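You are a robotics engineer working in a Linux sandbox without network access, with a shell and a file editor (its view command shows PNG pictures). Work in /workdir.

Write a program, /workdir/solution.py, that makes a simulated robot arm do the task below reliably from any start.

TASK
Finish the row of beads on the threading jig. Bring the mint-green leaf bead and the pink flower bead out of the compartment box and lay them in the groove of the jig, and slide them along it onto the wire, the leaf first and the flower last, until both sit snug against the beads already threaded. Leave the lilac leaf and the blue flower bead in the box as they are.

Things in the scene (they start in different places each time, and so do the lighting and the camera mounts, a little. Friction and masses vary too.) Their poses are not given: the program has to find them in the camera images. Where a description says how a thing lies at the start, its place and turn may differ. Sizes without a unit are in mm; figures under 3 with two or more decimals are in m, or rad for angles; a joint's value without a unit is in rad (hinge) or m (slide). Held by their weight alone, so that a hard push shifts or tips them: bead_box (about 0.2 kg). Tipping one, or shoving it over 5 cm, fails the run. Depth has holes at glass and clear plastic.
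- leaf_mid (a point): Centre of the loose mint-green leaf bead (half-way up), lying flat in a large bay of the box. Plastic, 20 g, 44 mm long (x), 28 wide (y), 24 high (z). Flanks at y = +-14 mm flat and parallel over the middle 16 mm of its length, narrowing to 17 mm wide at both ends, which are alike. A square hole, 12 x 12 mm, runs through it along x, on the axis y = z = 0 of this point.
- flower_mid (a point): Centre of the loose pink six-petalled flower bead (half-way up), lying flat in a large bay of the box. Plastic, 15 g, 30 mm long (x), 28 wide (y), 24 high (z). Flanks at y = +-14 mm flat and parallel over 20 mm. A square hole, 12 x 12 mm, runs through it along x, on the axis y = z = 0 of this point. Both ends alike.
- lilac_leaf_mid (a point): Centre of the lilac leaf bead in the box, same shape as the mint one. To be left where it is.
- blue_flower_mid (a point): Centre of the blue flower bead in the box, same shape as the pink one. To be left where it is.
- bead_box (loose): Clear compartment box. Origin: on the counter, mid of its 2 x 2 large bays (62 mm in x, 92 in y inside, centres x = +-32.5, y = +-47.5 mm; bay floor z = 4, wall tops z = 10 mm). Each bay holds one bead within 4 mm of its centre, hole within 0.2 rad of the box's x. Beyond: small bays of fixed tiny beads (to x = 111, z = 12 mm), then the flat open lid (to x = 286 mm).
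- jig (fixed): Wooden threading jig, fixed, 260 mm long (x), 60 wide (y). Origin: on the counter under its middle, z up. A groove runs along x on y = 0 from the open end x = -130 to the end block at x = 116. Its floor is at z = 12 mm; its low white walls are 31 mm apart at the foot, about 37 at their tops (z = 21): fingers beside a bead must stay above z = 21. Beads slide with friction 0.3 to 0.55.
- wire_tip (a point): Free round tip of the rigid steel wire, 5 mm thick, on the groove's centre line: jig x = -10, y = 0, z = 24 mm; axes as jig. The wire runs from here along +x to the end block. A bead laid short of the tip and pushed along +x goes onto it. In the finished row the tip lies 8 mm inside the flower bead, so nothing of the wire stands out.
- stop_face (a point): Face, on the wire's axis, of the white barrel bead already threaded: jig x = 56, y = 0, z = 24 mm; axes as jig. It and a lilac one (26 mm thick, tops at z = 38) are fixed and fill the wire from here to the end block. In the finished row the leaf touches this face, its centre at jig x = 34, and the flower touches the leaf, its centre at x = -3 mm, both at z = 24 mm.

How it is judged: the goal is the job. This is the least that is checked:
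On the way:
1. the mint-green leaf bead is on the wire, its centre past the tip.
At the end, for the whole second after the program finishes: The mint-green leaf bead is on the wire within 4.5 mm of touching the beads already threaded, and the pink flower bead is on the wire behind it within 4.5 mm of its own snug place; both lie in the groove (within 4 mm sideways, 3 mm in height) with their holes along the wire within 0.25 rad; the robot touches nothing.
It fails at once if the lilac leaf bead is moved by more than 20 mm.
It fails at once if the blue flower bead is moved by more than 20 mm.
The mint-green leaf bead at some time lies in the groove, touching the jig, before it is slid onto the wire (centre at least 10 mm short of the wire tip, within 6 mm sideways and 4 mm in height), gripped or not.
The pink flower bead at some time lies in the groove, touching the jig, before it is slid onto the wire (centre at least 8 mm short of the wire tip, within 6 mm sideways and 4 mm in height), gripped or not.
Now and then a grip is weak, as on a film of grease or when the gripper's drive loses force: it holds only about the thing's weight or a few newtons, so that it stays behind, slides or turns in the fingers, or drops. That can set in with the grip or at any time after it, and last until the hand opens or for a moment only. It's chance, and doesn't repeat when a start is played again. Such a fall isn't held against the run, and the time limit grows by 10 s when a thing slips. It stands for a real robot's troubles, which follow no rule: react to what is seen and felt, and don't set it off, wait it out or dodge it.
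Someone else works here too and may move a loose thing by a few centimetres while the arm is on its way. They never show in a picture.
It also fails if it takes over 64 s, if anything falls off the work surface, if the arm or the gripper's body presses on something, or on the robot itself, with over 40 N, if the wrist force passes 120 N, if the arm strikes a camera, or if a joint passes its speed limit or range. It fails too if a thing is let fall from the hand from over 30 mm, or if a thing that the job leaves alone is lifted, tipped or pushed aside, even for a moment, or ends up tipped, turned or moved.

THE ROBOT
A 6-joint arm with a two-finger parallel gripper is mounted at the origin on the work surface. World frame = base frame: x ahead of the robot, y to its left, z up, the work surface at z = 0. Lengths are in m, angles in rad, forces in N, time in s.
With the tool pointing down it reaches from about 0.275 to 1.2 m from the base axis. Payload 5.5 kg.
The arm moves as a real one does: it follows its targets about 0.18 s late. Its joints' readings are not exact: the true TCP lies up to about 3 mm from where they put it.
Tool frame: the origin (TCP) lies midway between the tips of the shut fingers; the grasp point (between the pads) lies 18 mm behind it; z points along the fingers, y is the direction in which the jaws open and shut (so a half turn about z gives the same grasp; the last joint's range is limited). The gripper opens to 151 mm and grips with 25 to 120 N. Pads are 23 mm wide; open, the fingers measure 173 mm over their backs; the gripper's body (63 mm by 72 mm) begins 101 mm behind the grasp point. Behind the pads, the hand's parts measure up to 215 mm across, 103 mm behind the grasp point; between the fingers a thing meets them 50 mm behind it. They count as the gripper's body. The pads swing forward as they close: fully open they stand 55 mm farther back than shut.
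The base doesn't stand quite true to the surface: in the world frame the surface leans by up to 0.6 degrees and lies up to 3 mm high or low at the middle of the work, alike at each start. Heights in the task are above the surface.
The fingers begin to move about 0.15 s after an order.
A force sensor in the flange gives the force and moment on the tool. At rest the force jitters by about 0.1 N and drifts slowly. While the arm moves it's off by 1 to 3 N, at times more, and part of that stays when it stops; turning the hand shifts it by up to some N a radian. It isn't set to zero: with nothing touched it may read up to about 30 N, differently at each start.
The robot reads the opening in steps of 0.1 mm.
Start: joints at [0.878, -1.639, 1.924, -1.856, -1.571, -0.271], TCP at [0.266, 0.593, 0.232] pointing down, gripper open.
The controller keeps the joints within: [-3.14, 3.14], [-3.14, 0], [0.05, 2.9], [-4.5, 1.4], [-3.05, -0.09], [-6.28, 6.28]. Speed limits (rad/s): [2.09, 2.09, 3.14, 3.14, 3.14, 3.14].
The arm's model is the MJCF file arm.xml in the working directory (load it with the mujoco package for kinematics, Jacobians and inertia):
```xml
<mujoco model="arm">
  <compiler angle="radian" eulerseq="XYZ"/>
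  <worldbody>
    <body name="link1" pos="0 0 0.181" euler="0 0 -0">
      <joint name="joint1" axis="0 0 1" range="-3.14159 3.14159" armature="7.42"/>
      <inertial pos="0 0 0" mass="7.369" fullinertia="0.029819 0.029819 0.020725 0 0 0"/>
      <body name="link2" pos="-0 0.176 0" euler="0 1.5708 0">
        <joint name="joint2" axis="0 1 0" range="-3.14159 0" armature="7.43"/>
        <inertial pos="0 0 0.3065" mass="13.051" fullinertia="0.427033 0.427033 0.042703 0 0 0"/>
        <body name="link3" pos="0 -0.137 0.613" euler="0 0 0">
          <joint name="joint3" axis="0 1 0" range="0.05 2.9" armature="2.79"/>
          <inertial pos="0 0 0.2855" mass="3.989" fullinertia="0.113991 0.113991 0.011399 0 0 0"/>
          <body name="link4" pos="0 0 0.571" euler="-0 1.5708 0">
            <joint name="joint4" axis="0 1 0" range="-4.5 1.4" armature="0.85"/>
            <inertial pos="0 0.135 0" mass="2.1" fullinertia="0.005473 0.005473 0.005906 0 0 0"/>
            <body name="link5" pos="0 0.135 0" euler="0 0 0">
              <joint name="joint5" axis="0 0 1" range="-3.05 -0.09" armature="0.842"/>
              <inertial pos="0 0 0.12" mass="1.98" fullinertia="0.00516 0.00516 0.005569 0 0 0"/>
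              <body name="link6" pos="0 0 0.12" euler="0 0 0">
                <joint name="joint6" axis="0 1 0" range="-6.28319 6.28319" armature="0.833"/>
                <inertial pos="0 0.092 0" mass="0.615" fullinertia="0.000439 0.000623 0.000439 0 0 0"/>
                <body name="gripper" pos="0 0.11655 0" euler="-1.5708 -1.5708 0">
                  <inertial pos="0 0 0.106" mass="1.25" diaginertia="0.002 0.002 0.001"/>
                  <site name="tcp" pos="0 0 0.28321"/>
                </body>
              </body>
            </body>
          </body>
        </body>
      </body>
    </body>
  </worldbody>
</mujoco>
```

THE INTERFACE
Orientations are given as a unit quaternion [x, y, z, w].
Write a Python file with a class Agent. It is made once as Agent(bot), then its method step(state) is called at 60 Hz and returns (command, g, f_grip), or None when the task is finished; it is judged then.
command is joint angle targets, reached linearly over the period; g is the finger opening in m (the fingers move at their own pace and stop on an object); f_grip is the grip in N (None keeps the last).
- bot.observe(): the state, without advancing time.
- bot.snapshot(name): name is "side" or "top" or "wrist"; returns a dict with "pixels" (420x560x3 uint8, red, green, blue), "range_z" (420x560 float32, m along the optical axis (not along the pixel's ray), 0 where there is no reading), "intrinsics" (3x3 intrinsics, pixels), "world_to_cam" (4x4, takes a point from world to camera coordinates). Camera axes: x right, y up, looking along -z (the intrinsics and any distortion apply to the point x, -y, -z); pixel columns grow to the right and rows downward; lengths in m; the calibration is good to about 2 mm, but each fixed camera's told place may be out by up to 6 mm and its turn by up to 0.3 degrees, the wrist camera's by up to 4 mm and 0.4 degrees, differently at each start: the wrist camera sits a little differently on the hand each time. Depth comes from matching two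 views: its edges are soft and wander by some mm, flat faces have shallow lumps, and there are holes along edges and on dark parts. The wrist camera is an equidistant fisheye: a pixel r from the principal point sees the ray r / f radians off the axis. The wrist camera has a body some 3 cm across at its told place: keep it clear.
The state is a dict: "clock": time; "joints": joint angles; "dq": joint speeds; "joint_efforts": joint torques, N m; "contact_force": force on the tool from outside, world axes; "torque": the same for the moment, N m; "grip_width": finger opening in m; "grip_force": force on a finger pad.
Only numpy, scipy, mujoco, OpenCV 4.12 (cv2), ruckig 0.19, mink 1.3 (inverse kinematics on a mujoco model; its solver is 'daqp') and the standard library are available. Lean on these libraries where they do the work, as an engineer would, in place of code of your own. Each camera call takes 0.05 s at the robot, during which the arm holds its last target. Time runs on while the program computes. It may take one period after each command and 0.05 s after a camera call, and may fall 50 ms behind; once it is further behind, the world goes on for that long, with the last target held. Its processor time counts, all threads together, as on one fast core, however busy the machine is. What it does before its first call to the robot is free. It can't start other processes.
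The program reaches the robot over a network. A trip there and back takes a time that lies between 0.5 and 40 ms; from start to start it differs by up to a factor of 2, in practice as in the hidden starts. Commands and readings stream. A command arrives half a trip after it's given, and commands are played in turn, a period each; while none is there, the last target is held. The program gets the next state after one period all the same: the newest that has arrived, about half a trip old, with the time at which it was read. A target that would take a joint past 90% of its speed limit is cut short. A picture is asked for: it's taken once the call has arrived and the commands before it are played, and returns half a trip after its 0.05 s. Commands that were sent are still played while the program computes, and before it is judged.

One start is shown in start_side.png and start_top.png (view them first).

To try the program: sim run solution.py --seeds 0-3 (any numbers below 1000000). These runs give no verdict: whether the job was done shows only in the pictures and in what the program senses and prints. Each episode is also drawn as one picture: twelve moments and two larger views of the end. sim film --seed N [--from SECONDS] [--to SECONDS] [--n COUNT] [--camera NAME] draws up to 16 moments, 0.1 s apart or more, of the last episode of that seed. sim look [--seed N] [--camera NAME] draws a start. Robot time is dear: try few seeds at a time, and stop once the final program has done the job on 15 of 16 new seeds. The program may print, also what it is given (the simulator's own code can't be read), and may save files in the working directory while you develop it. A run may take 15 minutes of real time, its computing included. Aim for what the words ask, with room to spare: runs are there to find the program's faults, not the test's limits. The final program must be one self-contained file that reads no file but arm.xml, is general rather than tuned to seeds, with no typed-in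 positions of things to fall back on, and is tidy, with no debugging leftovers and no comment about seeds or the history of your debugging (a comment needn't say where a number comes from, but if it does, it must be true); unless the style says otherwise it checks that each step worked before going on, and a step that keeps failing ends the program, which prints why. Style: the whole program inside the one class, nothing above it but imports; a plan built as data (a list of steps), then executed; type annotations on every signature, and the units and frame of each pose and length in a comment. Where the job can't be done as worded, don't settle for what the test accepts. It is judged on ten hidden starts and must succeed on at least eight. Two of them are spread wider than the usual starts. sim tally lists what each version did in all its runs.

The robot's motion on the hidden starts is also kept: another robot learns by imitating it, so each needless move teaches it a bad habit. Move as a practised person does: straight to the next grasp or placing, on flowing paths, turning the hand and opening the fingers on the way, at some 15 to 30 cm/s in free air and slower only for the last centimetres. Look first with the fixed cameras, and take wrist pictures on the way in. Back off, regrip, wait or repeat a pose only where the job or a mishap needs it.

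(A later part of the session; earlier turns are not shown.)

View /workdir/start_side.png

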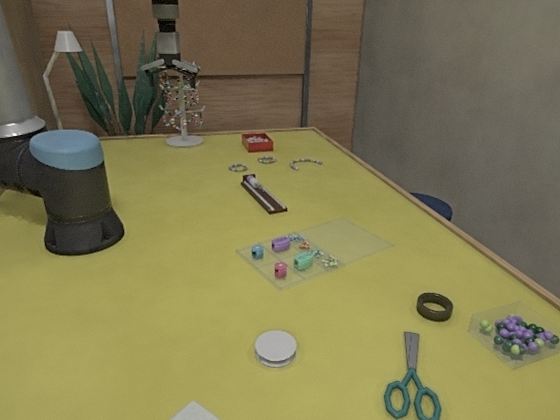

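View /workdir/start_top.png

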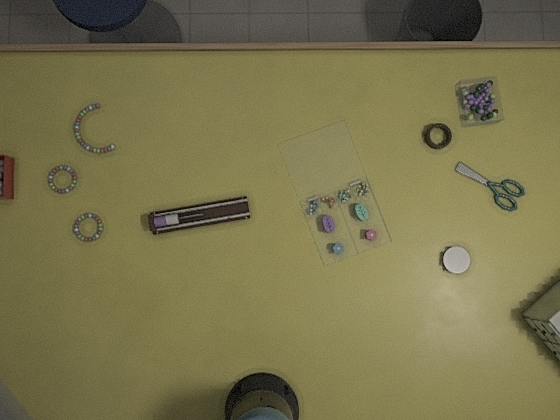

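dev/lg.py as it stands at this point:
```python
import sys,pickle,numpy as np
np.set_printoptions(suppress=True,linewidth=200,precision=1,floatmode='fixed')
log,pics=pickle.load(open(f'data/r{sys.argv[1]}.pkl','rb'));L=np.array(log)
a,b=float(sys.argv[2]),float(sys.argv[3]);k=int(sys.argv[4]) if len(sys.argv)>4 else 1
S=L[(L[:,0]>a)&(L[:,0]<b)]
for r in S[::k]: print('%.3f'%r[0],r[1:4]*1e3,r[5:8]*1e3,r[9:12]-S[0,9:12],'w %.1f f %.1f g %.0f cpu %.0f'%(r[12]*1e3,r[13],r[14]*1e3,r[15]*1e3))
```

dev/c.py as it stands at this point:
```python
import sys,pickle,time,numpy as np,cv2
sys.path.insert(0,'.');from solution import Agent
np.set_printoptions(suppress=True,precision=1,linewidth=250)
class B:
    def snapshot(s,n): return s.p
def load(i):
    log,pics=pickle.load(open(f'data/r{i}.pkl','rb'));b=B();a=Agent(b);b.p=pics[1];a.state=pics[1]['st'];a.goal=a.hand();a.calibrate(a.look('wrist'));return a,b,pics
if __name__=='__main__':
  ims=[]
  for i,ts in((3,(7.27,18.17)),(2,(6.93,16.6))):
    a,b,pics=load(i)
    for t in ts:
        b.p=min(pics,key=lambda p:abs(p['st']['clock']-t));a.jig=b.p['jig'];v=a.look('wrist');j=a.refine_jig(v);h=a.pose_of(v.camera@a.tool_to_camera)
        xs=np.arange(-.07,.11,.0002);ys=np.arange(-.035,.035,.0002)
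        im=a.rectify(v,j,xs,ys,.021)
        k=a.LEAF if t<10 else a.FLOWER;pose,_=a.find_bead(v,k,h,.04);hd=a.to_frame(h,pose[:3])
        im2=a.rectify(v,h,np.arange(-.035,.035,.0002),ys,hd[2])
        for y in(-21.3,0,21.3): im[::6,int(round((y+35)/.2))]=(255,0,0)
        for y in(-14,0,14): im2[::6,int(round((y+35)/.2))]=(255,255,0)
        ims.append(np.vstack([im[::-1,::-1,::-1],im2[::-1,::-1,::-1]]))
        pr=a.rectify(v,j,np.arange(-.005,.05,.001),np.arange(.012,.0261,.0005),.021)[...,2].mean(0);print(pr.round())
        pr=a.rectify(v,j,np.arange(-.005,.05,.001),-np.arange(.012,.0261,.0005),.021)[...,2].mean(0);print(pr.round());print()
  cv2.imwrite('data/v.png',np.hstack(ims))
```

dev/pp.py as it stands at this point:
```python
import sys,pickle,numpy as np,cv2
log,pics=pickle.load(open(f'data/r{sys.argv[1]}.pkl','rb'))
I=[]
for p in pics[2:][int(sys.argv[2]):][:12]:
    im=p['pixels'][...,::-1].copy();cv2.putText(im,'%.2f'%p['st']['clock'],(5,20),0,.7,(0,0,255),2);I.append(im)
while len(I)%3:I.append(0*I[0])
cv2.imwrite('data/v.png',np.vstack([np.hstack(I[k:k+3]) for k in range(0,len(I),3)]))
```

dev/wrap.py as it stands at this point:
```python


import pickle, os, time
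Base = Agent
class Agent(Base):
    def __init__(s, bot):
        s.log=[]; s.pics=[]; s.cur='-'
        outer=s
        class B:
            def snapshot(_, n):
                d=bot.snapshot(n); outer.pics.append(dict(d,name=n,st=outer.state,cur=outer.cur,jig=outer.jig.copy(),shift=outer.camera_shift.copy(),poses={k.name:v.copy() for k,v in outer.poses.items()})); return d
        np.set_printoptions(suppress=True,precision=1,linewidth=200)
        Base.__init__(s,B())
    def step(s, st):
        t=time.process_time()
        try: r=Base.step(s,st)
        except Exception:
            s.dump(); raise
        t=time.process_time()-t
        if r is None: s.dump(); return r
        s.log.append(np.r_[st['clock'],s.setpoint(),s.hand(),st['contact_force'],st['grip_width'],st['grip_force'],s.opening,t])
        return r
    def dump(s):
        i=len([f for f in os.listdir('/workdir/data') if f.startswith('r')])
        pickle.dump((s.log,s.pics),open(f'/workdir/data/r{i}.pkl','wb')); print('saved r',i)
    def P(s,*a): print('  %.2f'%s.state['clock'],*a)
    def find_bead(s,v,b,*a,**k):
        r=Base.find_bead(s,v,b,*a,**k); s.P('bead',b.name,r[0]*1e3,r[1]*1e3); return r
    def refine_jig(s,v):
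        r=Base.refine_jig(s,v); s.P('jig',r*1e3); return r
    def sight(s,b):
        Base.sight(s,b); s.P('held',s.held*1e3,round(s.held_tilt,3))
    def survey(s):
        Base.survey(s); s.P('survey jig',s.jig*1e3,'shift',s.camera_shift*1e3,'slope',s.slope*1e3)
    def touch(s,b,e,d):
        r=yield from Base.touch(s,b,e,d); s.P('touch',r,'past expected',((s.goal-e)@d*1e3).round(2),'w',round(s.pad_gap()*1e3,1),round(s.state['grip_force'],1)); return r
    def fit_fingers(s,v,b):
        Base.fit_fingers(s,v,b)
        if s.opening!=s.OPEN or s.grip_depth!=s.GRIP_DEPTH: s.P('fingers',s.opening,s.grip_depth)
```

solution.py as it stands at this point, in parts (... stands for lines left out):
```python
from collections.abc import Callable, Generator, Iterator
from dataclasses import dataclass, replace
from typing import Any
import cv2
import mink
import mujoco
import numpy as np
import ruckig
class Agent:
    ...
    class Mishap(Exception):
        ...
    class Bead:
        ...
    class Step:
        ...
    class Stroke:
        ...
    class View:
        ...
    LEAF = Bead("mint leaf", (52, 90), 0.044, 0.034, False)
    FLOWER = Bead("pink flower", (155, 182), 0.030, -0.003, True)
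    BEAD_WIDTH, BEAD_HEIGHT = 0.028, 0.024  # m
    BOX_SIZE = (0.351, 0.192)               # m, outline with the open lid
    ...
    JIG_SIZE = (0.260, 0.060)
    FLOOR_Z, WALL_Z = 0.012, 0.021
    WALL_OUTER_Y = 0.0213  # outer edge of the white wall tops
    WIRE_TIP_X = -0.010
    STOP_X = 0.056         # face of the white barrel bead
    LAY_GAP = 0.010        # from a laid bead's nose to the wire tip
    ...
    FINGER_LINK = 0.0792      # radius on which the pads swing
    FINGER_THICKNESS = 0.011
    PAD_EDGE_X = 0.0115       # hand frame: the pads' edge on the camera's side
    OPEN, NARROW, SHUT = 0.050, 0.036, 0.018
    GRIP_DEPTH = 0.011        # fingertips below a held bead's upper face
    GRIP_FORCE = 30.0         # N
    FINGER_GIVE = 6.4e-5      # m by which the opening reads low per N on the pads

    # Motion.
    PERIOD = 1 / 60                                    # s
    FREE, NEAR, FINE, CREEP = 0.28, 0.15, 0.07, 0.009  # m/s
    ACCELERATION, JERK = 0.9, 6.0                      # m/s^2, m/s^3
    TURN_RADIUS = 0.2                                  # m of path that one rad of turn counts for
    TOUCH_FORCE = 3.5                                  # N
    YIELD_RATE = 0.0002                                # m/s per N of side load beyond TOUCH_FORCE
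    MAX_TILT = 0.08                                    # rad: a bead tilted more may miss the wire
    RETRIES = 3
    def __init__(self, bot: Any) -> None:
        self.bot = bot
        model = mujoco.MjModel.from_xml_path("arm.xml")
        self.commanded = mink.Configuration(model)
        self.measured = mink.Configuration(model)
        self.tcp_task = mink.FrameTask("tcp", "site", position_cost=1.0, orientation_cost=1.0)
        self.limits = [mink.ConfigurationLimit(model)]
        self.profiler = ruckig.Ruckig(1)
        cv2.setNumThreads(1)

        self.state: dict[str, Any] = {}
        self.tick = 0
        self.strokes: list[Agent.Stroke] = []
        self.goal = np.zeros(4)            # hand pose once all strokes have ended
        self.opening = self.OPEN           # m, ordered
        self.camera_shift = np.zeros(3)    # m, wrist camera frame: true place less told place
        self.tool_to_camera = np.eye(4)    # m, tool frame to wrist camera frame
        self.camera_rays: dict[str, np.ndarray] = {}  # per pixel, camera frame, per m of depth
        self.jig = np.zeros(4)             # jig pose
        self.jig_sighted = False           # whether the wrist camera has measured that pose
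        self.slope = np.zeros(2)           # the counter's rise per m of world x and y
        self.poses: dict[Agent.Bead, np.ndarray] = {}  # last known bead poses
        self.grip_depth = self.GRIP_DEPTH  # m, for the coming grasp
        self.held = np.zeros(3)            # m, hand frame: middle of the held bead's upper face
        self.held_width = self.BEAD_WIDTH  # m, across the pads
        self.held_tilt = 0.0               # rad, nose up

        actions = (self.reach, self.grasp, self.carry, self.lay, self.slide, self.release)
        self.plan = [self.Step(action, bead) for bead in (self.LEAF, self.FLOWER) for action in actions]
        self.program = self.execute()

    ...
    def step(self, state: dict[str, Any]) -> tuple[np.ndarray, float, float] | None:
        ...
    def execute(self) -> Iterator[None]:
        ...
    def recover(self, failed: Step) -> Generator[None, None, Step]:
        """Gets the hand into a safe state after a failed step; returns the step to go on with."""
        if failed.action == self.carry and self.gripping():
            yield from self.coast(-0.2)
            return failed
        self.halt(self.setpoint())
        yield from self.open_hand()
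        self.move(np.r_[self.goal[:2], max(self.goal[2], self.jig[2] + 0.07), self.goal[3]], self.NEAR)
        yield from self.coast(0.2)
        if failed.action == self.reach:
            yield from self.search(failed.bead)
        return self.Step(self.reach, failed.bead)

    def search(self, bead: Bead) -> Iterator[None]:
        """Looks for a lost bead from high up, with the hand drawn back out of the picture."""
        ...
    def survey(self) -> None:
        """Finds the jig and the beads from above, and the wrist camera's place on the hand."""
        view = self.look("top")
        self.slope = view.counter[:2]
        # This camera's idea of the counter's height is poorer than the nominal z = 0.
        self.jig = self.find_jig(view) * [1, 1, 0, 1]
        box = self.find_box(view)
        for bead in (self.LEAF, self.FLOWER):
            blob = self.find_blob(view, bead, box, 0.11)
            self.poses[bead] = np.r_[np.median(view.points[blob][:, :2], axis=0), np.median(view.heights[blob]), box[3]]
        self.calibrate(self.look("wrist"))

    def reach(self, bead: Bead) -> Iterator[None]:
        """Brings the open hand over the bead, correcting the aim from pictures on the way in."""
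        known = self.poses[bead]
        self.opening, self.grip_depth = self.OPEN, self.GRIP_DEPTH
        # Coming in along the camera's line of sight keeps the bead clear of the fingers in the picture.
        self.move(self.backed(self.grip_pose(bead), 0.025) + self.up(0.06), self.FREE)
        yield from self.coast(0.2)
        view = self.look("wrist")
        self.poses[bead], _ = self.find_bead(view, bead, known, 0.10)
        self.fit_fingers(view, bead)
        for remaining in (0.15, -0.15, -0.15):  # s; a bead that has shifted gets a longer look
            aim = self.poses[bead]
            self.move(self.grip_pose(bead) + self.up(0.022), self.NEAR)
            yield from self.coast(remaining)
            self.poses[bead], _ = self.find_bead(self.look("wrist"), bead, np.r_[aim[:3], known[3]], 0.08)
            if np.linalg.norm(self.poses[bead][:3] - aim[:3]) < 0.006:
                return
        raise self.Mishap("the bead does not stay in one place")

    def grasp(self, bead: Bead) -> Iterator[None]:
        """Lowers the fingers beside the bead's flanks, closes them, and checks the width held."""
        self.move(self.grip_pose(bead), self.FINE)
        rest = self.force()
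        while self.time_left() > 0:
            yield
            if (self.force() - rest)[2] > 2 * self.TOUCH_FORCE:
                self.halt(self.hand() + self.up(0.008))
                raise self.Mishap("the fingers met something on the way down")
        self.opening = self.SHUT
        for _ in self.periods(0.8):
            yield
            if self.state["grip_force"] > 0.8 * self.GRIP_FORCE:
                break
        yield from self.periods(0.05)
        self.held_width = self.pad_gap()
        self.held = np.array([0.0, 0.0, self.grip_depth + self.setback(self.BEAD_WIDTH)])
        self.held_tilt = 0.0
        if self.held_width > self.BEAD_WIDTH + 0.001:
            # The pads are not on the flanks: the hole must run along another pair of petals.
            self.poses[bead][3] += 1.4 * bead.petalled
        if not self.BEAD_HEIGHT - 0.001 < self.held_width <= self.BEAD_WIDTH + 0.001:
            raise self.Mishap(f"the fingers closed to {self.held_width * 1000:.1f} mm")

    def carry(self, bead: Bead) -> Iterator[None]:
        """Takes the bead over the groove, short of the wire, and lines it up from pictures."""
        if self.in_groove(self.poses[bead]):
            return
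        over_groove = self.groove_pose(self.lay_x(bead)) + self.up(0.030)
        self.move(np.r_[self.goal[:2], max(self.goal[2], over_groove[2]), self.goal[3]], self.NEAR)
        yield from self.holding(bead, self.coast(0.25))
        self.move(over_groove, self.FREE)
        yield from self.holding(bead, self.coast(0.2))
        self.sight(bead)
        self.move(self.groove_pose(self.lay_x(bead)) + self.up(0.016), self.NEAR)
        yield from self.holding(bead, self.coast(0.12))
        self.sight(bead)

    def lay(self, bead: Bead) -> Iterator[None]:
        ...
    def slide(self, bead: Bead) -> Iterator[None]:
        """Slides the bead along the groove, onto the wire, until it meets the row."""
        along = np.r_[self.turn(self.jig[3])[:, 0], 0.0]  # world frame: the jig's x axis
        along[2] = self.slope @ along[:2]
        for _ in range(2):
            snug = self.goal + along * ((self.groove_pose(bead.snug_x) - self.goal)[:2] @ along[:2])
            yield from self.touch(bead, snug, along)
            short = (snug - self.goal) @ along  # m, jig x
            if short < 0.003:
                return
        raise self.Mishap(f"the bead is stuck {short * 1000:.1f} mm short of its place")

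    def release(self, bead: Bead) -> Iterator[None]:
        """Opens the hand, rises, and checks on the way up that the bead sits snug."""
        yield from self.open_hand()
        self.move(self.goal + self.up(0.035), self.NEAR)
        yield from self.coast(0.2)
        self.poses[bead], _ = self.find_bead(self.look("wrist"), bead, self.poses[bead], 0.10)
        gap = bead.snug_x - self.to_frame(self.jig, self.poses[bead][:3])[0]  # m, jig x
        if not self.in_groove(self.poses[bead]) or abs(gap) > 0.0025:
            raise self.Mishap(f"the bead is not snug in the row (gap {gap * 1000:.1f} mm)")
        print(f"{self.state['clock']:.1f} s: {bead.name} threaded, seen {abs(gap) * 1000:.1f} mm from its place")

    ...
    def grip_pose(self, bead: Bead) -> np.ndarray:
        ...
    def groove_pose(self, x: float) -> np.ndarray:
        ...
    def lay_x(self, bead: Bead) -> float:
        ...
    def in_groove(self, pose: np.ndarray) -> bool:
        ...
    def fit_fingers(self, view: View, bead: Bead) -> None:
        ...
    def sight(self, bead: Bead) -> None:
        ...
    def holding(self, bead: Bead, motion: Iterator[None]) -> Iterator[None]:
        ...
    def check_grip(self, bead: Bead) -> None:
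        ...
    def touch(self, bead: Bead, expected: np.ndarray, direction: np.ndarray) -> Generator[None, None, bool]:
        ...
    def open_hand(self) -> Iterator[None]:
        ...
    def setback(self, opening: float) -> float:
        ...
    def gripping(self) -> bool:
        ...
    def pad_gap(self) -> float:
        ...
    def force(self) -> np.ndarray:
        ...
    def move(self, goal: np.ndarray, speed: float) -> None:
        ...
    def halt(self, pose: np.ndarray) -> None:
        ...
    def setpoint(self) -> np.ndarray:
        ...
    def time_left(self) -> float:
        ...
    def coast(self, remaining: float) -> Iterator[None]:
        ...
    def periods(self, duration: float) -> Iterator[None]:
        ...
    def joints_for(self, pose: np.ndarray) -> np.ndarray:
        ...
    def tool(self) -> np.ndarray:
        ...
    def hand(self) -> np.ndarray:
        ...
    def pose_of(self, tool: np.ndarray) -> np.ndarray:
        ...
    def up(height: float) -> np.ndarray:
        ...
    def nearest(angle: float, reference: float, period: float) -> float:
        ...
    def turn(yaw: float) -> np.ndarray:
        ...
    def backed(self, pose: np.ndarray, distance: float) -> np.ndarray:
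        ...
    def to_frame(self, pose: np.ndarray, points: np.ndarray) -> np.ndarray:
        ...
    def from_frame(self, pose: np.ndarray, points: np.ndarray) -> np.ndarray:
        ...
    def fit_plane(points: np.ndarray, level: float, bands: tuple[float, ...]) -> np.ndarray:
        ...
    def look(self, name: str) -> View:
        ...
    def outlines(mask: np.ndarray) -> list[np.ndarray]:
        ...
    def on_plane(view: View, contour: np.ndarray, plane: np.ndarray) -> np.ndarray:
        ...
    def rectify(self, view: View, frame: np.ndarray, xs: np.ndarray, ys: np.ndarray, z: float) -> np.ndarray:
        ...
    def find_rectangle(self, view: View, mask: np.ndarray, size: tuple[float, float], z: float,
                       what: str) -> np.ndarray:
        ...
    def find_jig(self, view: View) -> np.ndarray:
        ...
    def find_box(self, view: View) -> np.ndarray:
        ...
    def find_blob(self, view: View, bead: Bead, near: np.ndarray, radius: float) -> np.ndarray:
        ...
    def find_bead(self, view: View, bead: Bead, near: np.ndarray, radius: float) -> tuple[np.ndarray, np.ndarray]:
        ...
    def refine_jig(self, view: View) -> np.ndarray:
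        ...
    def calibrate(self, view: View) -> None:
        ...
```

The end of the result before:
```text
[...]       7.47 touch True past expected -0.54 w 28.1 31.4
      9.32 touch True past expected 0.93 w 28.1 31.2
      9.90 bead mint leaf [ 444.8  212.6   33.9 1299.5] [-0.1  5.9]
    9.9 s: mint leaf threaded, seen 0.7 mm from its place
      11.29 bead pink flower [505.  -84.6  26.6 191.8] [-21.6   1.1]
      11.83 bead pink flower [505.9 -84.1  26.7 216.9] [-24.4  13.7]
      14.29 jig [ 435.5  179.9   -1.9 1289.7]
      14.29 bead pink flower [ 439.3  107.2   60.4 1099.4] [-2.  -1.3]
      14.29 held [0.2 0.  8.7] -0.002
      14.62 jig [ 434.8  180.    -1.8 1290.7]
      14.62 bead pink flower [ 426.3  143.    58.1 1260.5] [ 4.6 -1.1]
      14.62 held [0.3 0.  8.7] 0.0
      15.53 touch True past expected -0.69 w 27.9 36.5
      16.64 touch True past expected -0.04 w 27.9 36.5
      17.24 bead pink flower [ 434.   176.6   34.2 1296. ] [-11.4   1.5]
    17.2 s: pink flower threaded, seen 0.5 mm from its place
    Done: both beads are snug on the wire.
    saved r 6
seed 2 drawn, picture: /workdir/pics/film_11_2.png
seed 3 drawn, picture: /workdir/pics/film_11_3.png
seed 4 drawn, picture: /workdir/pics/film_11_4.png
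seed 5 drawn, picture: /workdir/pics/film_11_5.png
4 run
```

```bash
cd /workdir; cat > dev/plot.py <<'E'
import sys,pickle,numpy as np,cv2
rows=[]
for i in sys.argv[1:]:
    log,pics=pickle.load(open(f'data/r{i}.pkl','rb'));L=np.array(log);t=L[:,0];T=max(22,t[-1])
    im=np.full((330,1700,3),255,'u1')
    def line(y,s,y0,c): cv2.polylines(im,[np.c_[t/T*1700,y0-y*s].astype('i4')],False,c,1,cv2.LINE_AA)
    for k in range(int(T)): cv2.line(im,(int(k/T*1700),0),(int(k/T*1700),330),(230,)*3);cv2.putText(im,str(k),(int(k/T*1700),328),0,.4,(0,0,0))
    v=np.linalg.norm(np.gradient(L[:,5:8],t,axis=0),axis=1)
    line(v,450,150,(0,0,0));line(L[:,7],1000,150,(200,0,200));line(L[:,13],1,150,(0,150,255));line(0*v,1,150,(150,)*3)
    for k,c in enumerate([(0,0,255),(0,160,0),(255,0,0)]): line(L[:,9+k]-L[0,9+k],4,250,c)
    for p in pics: cv2.circle(im,(int(p['st']['clock']/T*1700),5),4,(0,0,255),-1)
    rows.append(im);print(i,'max cpu ms',np.sort(L[1:,15])[-4:]*1e3,'max gap',np.diff(t).max())
cv2.imwrite('data/v.png',np.vstack(rows))
E
python dev/plot.py 4 5 6 7; python dev/lg.py 6 12.5 14 3
```

View /workdir/data/v.png

View /workdir/pics/film_11_4.png

```text
4 max cpu ms [57.480026 57.686594 60.563937 65.91138 ] max gap 0.125
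5 max cpu ms [53.232084 55.023454 55.625094 56.627785] max gap 0.125
6 max cpu ms [53.402212 53.621664 56.571812 94.395851] max gap 0.1333
7 max cpu ms [52.518073 53.974486 58.498567 87.803898] max gap 0.125
12.508 [505.9 -84.1  14.5] [505.6 -84.1  17.0] [0.0 0.0 0.0] w 50.0 f 0.0 g 18 cpu 1
12.558 [505.9 -84.1  14.5] [505.7 -84.1  15.9] [-0.2 -0.1  0.0] w 50.0 f 0.0 g 18 cpu 1
12.608 [505.9 -84.1  14.5] [505.7 -84.1  15.3] [ 0.0 -0.0  0.6] w 47.4 f 0.0 g 18 cpu 0
12.658 [505.9 -84.1  14.5] [505.8 -84.1  15.0] [ 0.1 -0.5  1.0] w 39.7 f 0.0 g 18 cpu 0
12.708 [505.9 -84.1  14.5] [505.8 -84.1  14.8] [-0.3 -0.4  0.5] w 31.7 f 0.0 g 18 cpu 1
12.758 [505.9 -84.1  14.5] [506.1 -84.3  14.9] [ 1.4 -0.1  5.4] w 26.2 f 30.1 g 18 cpu 0
12.808 [505.9 -84.1  14.5] [506.2 -84.3  15.0] [-2.5  1.0 10.1] w 26.2 f 30.9 g 18 cpu 0
12.858 [505.9 -84.1  14.8] [506.3 -84.3  15.0] [-3.3  1.0 11.1] w 26.2 f 31.0 g 18 cpu 2
12.908 [505.9 -84.1  16.1] [506.3 -84.3  15.0] [-2.8  1.2 10.5] w 26.2 f 31.0 g 18 cpu 1
12.958 [505.9 -84.1  19.1] [506.2 -84.3  15.0] [ 0.5 -0.5  3.1] w 26.2 f 30.1 g 18 cpu 0
13.008 [505.9 -84.1  24.0] [506.0 -84.2  15.3] [-0.5 -0.3  0.0] w 26.2 f 30.0 g 18 cpu 1
13.058 [505.9 -84.1  29.9] [505.7 -84.1  16.3] [ 0.1  0.0 -0.6] w 26.2 f 30.0 g 18 cpu 0
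13.108 [505.9 -84.1  36.3] [505.6 -84.0  18.6] [-0.1 -0.2 -1.6] w 26.2 f 30.0 g 18 cpu 1
13.158 [505.9 -84.1  42.3] [505.6 -84.0  22.1] [-0.1  0.3 -1.4] w 26.2 f 30.0 g 18 cpu 2
13.208 [505.8 -83.9  47.1] [505.7 -84.0  26.7] [ 0.5 -0.0 -1.2] w 26.2 f 30.0 g 18 cpu 0
13.258 [505.3 -82.6  50.1] [505.8 -84.1  31.8] [-0.2  0.1 -0.9] w 26.2 f 30.0 g 18 cpu 2
13.308 [504.3 -79.8  51.4] [505.9 -84.1  37.0] [ 0.8 -0.3 -0.2] w 26.2 f 30.1 g 18 cpu 0
13.358 [502.6 -74.8  51.7] [505.9 -83.7  41.6] [ 0.8 -0.3  0.4] w 26.2 f 30.0 g 18 cpu 0
13.408 [500.1 -67.7  51.7] [505.6 -82.5  45.2] [ 0.3 -0.9  0.9] w 26.2 f 30.0 g 18 cpu 0
13.458 [496.9 -58.5  51.7] [504.8 -80.1  47.8] [ 0.9 -0.9  1.0] w 26.2 f 30.0 g 18 cpu 0
13.508 [492.9 -47.4  51.7] [503.4 -76.2  49.4] [ 0.6 -2.1  0.7] w 26.2 f 30.0 g 18 cpu 0
13.558 [488.5 -34.9  51.7] [501.4 -70.5  50.4] [ 0.4 -1.6  1.8] w 26.2 f 30.0 g 18 cpu 2
13.608 [483.9 -21.8  51.7] [498.7 -62.9  51.0] [ 0.3 -1.1  0.9] w 26.2 f 30.0 g 18 cpu 1
13.658 [479.2  -8.6  51.7] [495.5 -53.6  51.3] [ 0.5 -1.7  0.0] w 26.2 f 30.0 g 18 cpu 1
13.708 [474.6   4.6  51.7] [491.8 -42.9  51.5] [ 0.1 -0.4 -0.5] w 27.5 f 8.1 g 18 cpu 0
13.758 [469.9  17.8  51.7] [487.8 -31.2  51.7] [ 1.0 -0.9  0.4] w 27.9 f 1.4 g 18 cpu 0
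13.808 [465.3  31.0  51.7] [483.6 -18.9  51.8] [ 0.2 -1.1 -0.2] w 27.9 f 1.3 g 18 cpu 1
13.858 [460.6  44.2  51.7] [479.2  -6.2  51.8] [-0.5 -0.3  0.6] w 25.6 f 35.4 g 18 cpu 0
13.908 [456.0  57.4  51.7] [474.7   6.7  51.8] [-0.2  0.2  0.3] w 25.6 f 35.4 g 18 cpu 1
13.958 [451.3  70.7  51.7] [470.2  19.7  51.8] [0.1 0.5 0.7] w 25.6 f 35.4 g 18 cpu 0
```

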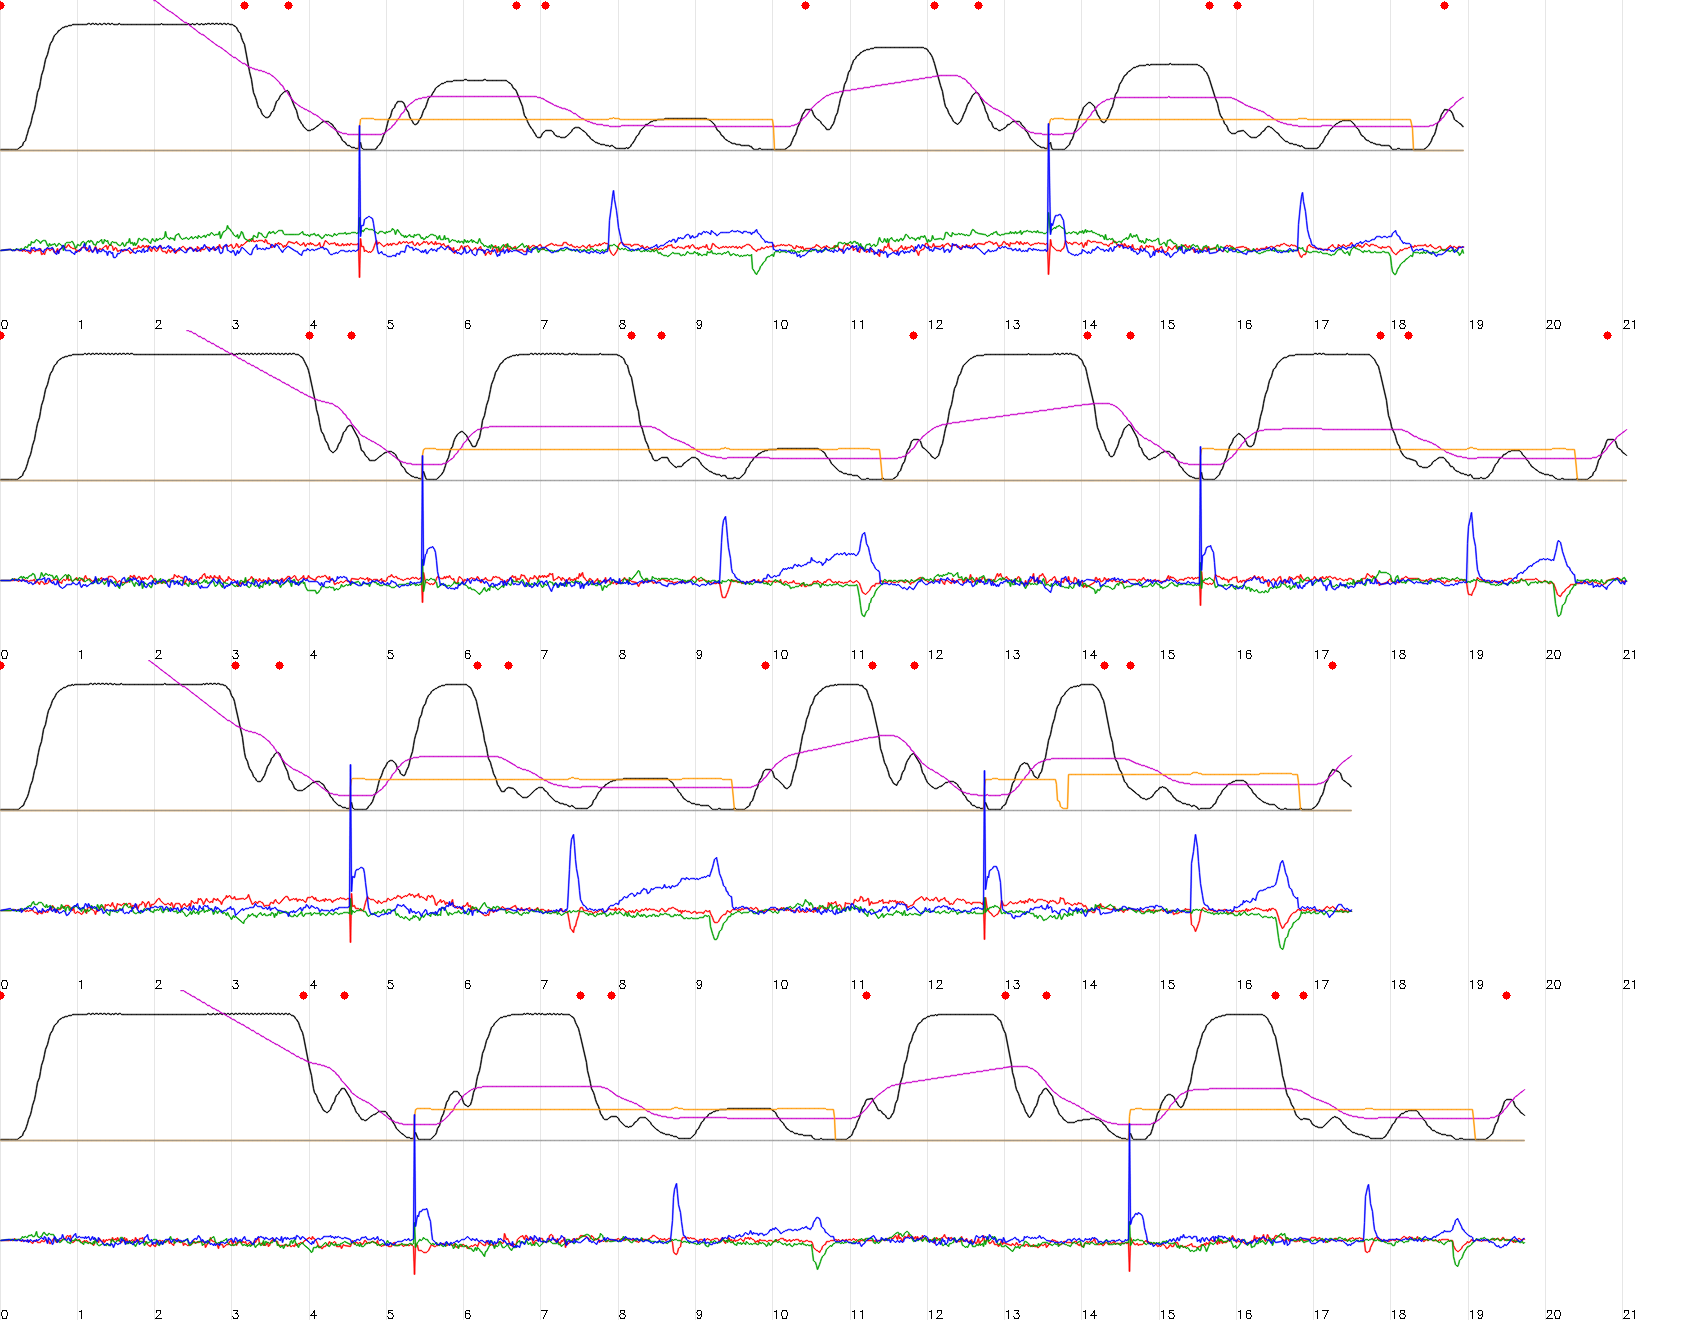

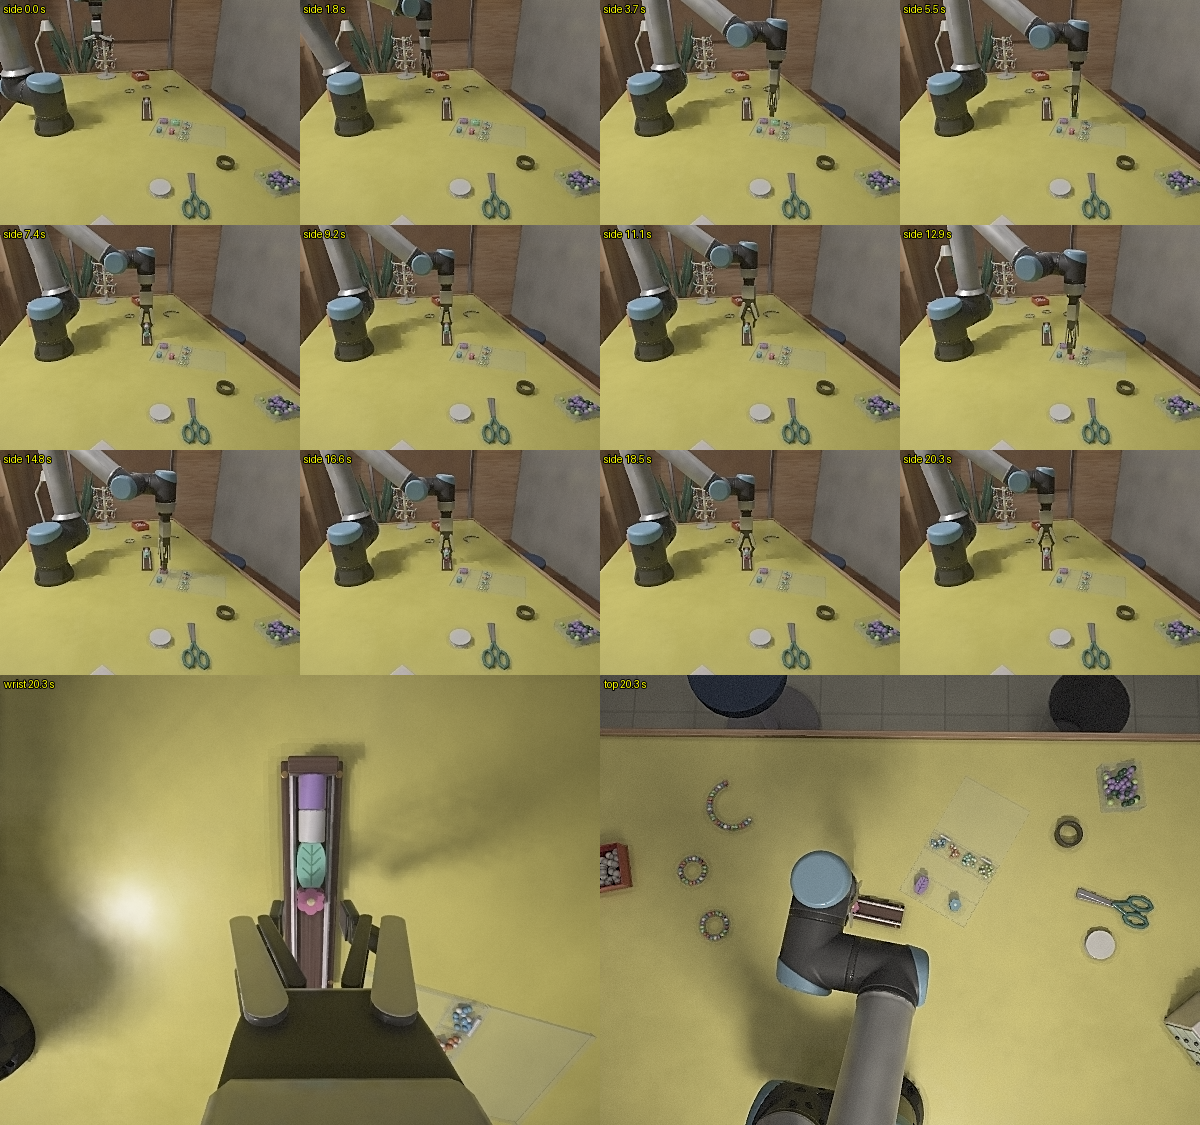

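```bash
cd /workdir; cat > dev/ed.py <<'E'
class Ed:
    def __init__(s,f='solution.py'): s.f=f;s.s=open(f).read()
    def between(s,a,b,new):
        i=s.s.index(a);j=s.s.index(b,i);s.s=s.s[:i]+new+s.s[j:]
    def rep(s,a,b):
        assert s.s.count(a)==1,(a,s.s.count(a));s.s=s.s.replace(a,b)
    def save(s): open(s.f,'w').write(s.s)
E
cat > dev/x.py <<'E'
from ed import Ed
e=Ed()
e.between('        known = self.poses[bead]\n','    def grasp(','''        known = self.poses[bead]
        self.opening, self.grip_depth = self.OPEN, self.GRIP_DEPTH
        grip = self.grip_pose(bead)
        # Coming in along the camera's line of sight keeps the bead clear of the fingers in the picture.
        self.move(self.backed(grip, 0.025) + self.up(0.065), self.FREE)
        yield from self.coast(0.4)
        self.move(grip, self.FINE)
        yield from self.periods(0.28)
        for picture in range(5):
            view = self.look("wrist")
            self.poses[bead], _ = self.find_bead(view, bead, np.r_[self.poses[bead][:3], known[3]], 0.10)
            if picture == 0:
                self.fit_fingers(view, bead)
            aim, grip = grip, self.grip_pose(bead)
            shift = np.linalg.norm((grip - aim)[:3])
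            if picture > 0 and shift < 0.006:
                return
            if picture == 0 and shift < 0.018 and abs(grip[3] - aim[3]) < 0.4:
                self.move(grip, self.NEAR)
                while self.setpoint()[2] > grip[2] + 0.02:
                    yield
            else:
                # The bead is not where it was expected: stay above it until it is seen again.
                self.halt(self.setpoint())
                self.move(grip + self.up(0.03), self.NEAR)
                yield from self.coast(-0.1)
        raise self.Mishap("the bead does not stay in one place")

''')
e.rep('''self.goal[3]], self.NEAR)
        yield from self.holding(bead, self.coast(0.25))
        self.move(over_groove, self.FREE)
        yield from self.holding(bead, self.coast(0.2))
        self.sight(bead)
        self.move(self.groove_pose(self.lay_x(bead)) + self.up(0.016), self.NEAR)
        yield from self.holding(bead, self.coast(0.12))
''','''self.goal[3]], self.NEAR)
        yield from self.holding(bead, self.coast(0.38))
        self.move(over_groove, self.FREE)
        yield from self.holding(bead, self.coast(0.22))
        self.sight(bead)
        self.move(self.groove_pose(self.lay_x(bead)) + self.up(0.016), self.NEAR)
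        yield from self.holding(bead, self.coast(0.18))
''')
e.rep('''        self.move(self.goal + self.up(0.035), self.NEAR)
        yield from self.coast(0.2)''','''        self.move(self.goal + self.up(0.035), self.NEAR)
        yield from self.coast(0.38)''')
e.rep('''        self.slope = np.zeros(2)           # the counter's rise per m of world x and y\n''','')
e.rep('''        self.slope = view.counter[:2]\n''','')
e.rep('''        along[2] = self.slope @ along[:2]\n''','')
e.rep("((self.groove_pose(bead.snug_x) - self.goal)[:2] @ along[:2])","((self.groove_pose(bead.snug_x) - self.goal) @ along)")
e.rep("0.28, 0.15, 0.07, 0.009","0.28, 0.15, 0.08, 0.008")
e.save()
w=Ed('dev/wrap.py');w.rep(",'slope',s.slope*1e3","");w.save()
E
python dev/x.py; cat > dev/prof.py <<'E'
from c import *
import cProfile,pstats
a,b,pics=load(4)
def f():
  for _ in range(10):
    b.p=pics[2];a.poses={a.LEAF:pics[2]['poses']['mint leaf']};v=a.look('wrist');a.poses[a.LEAF],_=a.find_bead(v,a.LEAF,a.poses[a.LEAF],.1);a.fit_fingers(v,a.LEAF)
    b.p=pics[5];a.jig=b.p['jig'];a.sight(a.LEAF)
cProfile.run('f()','/tmp/p');pstats.Stats('/tmp/p').sort_stats('tottime').print_stats(14)
# colours
import glob
for i in range(2,8):
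    a,b,pics=load(i)
    for p in (pics[0],pics[2]):
        b.p=p;v=a.look(p['name']);m=(v.valid&(v.heights>.022)&(v.heights<.034)&(np.linalg.norm(v.points[...,:2]-pics[2]['poses']['mint leaf'][:2],axis=-1)<.14)).astype('u1')
        n,l,st,_=cv2.connectedComponentsWithStats(m)
        print(i,p['name'],sorted([tuple(int(x) for x in np.r_[np.median(v.hsv[l==k],0),st[k,4]]) for k in range(1,n) if st[k,4]>60]))
E
python dev/prof.py
```

```text
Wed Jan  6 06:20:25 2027    /tmp/p

         15404 function calls in 0.608 seconds

   Ordered by: internal time
   List reduced from 168 to 14 due to restriction <14>

   ncalls  tottime  percall  cumtime  percall filename:lineno(function)
       20    0.131    0.007    0.259    0.013 /workdir/solution.py:540(look)
       30    0.089    0.003    0.122    0.004 /workdir/solution.py:626(find_blob)
       40    0.054    0.001    0.128    0.003 /workdir/solution.py:528(fit_plane)
       10    0.035    0.004    0.057    0.006 /workdir/solution.py:576(rectify)
       20    0.031    0.002    0.182    0.009 /workdir/solution.py:637(find_bead)
       10    0.024    0.002    0.070    0.007 /workdir/solution.py:335(fit_fingers)
       10    0.020    0.002    0.093    0.009 /workdir/solution.py:661(refine_jig)
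       20    0.019    0.001    0.019    0.001 {cvtColor}
       40    0.018    0.000    0.018    0.000 {transform}
       30    0.012    0.000    0.012    0.000 {split}
       50    0.011    0.000    0.011    0.000 {morphologyEx}
       40    0.010    0.000    0.013    0.000 /workdir/solution.py:524(from_frame)


2 top [(68, 53, 144, 145), (86, 33, 130, 88), (141, 44, 127, 155), (176, 75, 152, 91)]
2 wrist [(75, 57, 158, 1720), (135, 67, 168, 1881), (167, 90, 172, 600)]
3 top [(68, 51, 132, 180), (90, 36, 108, 93), (140, 47, 114, 163), (174, 73, 117, 105)]
3 wrist [(78, 66, 162, 1610), (101, 77, 116, 702), (134, 74, 152, 1274), (167, 91, 147, 931)]
4 top [(68, 52, 158, 164), (88, 34, 138, 81), (141, 43, 131, 154), (175, 73, 147, 83)]
4 wrist [(78, 62, 185, 1775), (101, 62, 178, 734), (135, 67, 170, 1574), (168, 86, 178, 797)]
5 top [(69, 55, 139, 163), (89, 37, 121, 86), (139, 51, 117, 144), (174, 76, 130, 101)]
5 wrist [(78, 69, 152, 1760), (102, 82, 155, 1029), (134, 76, 145, 1899), (167, 90, 158, 1008)]
6 top [(68, 54, 136, 174), (90, 41, 113, 83), (138, 44, 105, 176), (175, 72, 110, 89)]
6 wrist [(77, 67, 150, 1738), (101, 76, 120, 780), (135, 69, 157, 1011), (168, 95, 167, 333)]
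7 top [(69, 54, 120, 161), (90, 37, 99, 98), (140, 52, 104, 155), (175, 77, 112, 78)]
7 wrist [(79, 67, 178, 1727), (99, 61, 153, 194), (134, 77, 164, 1802), (167, 96, 174, 301)]
```

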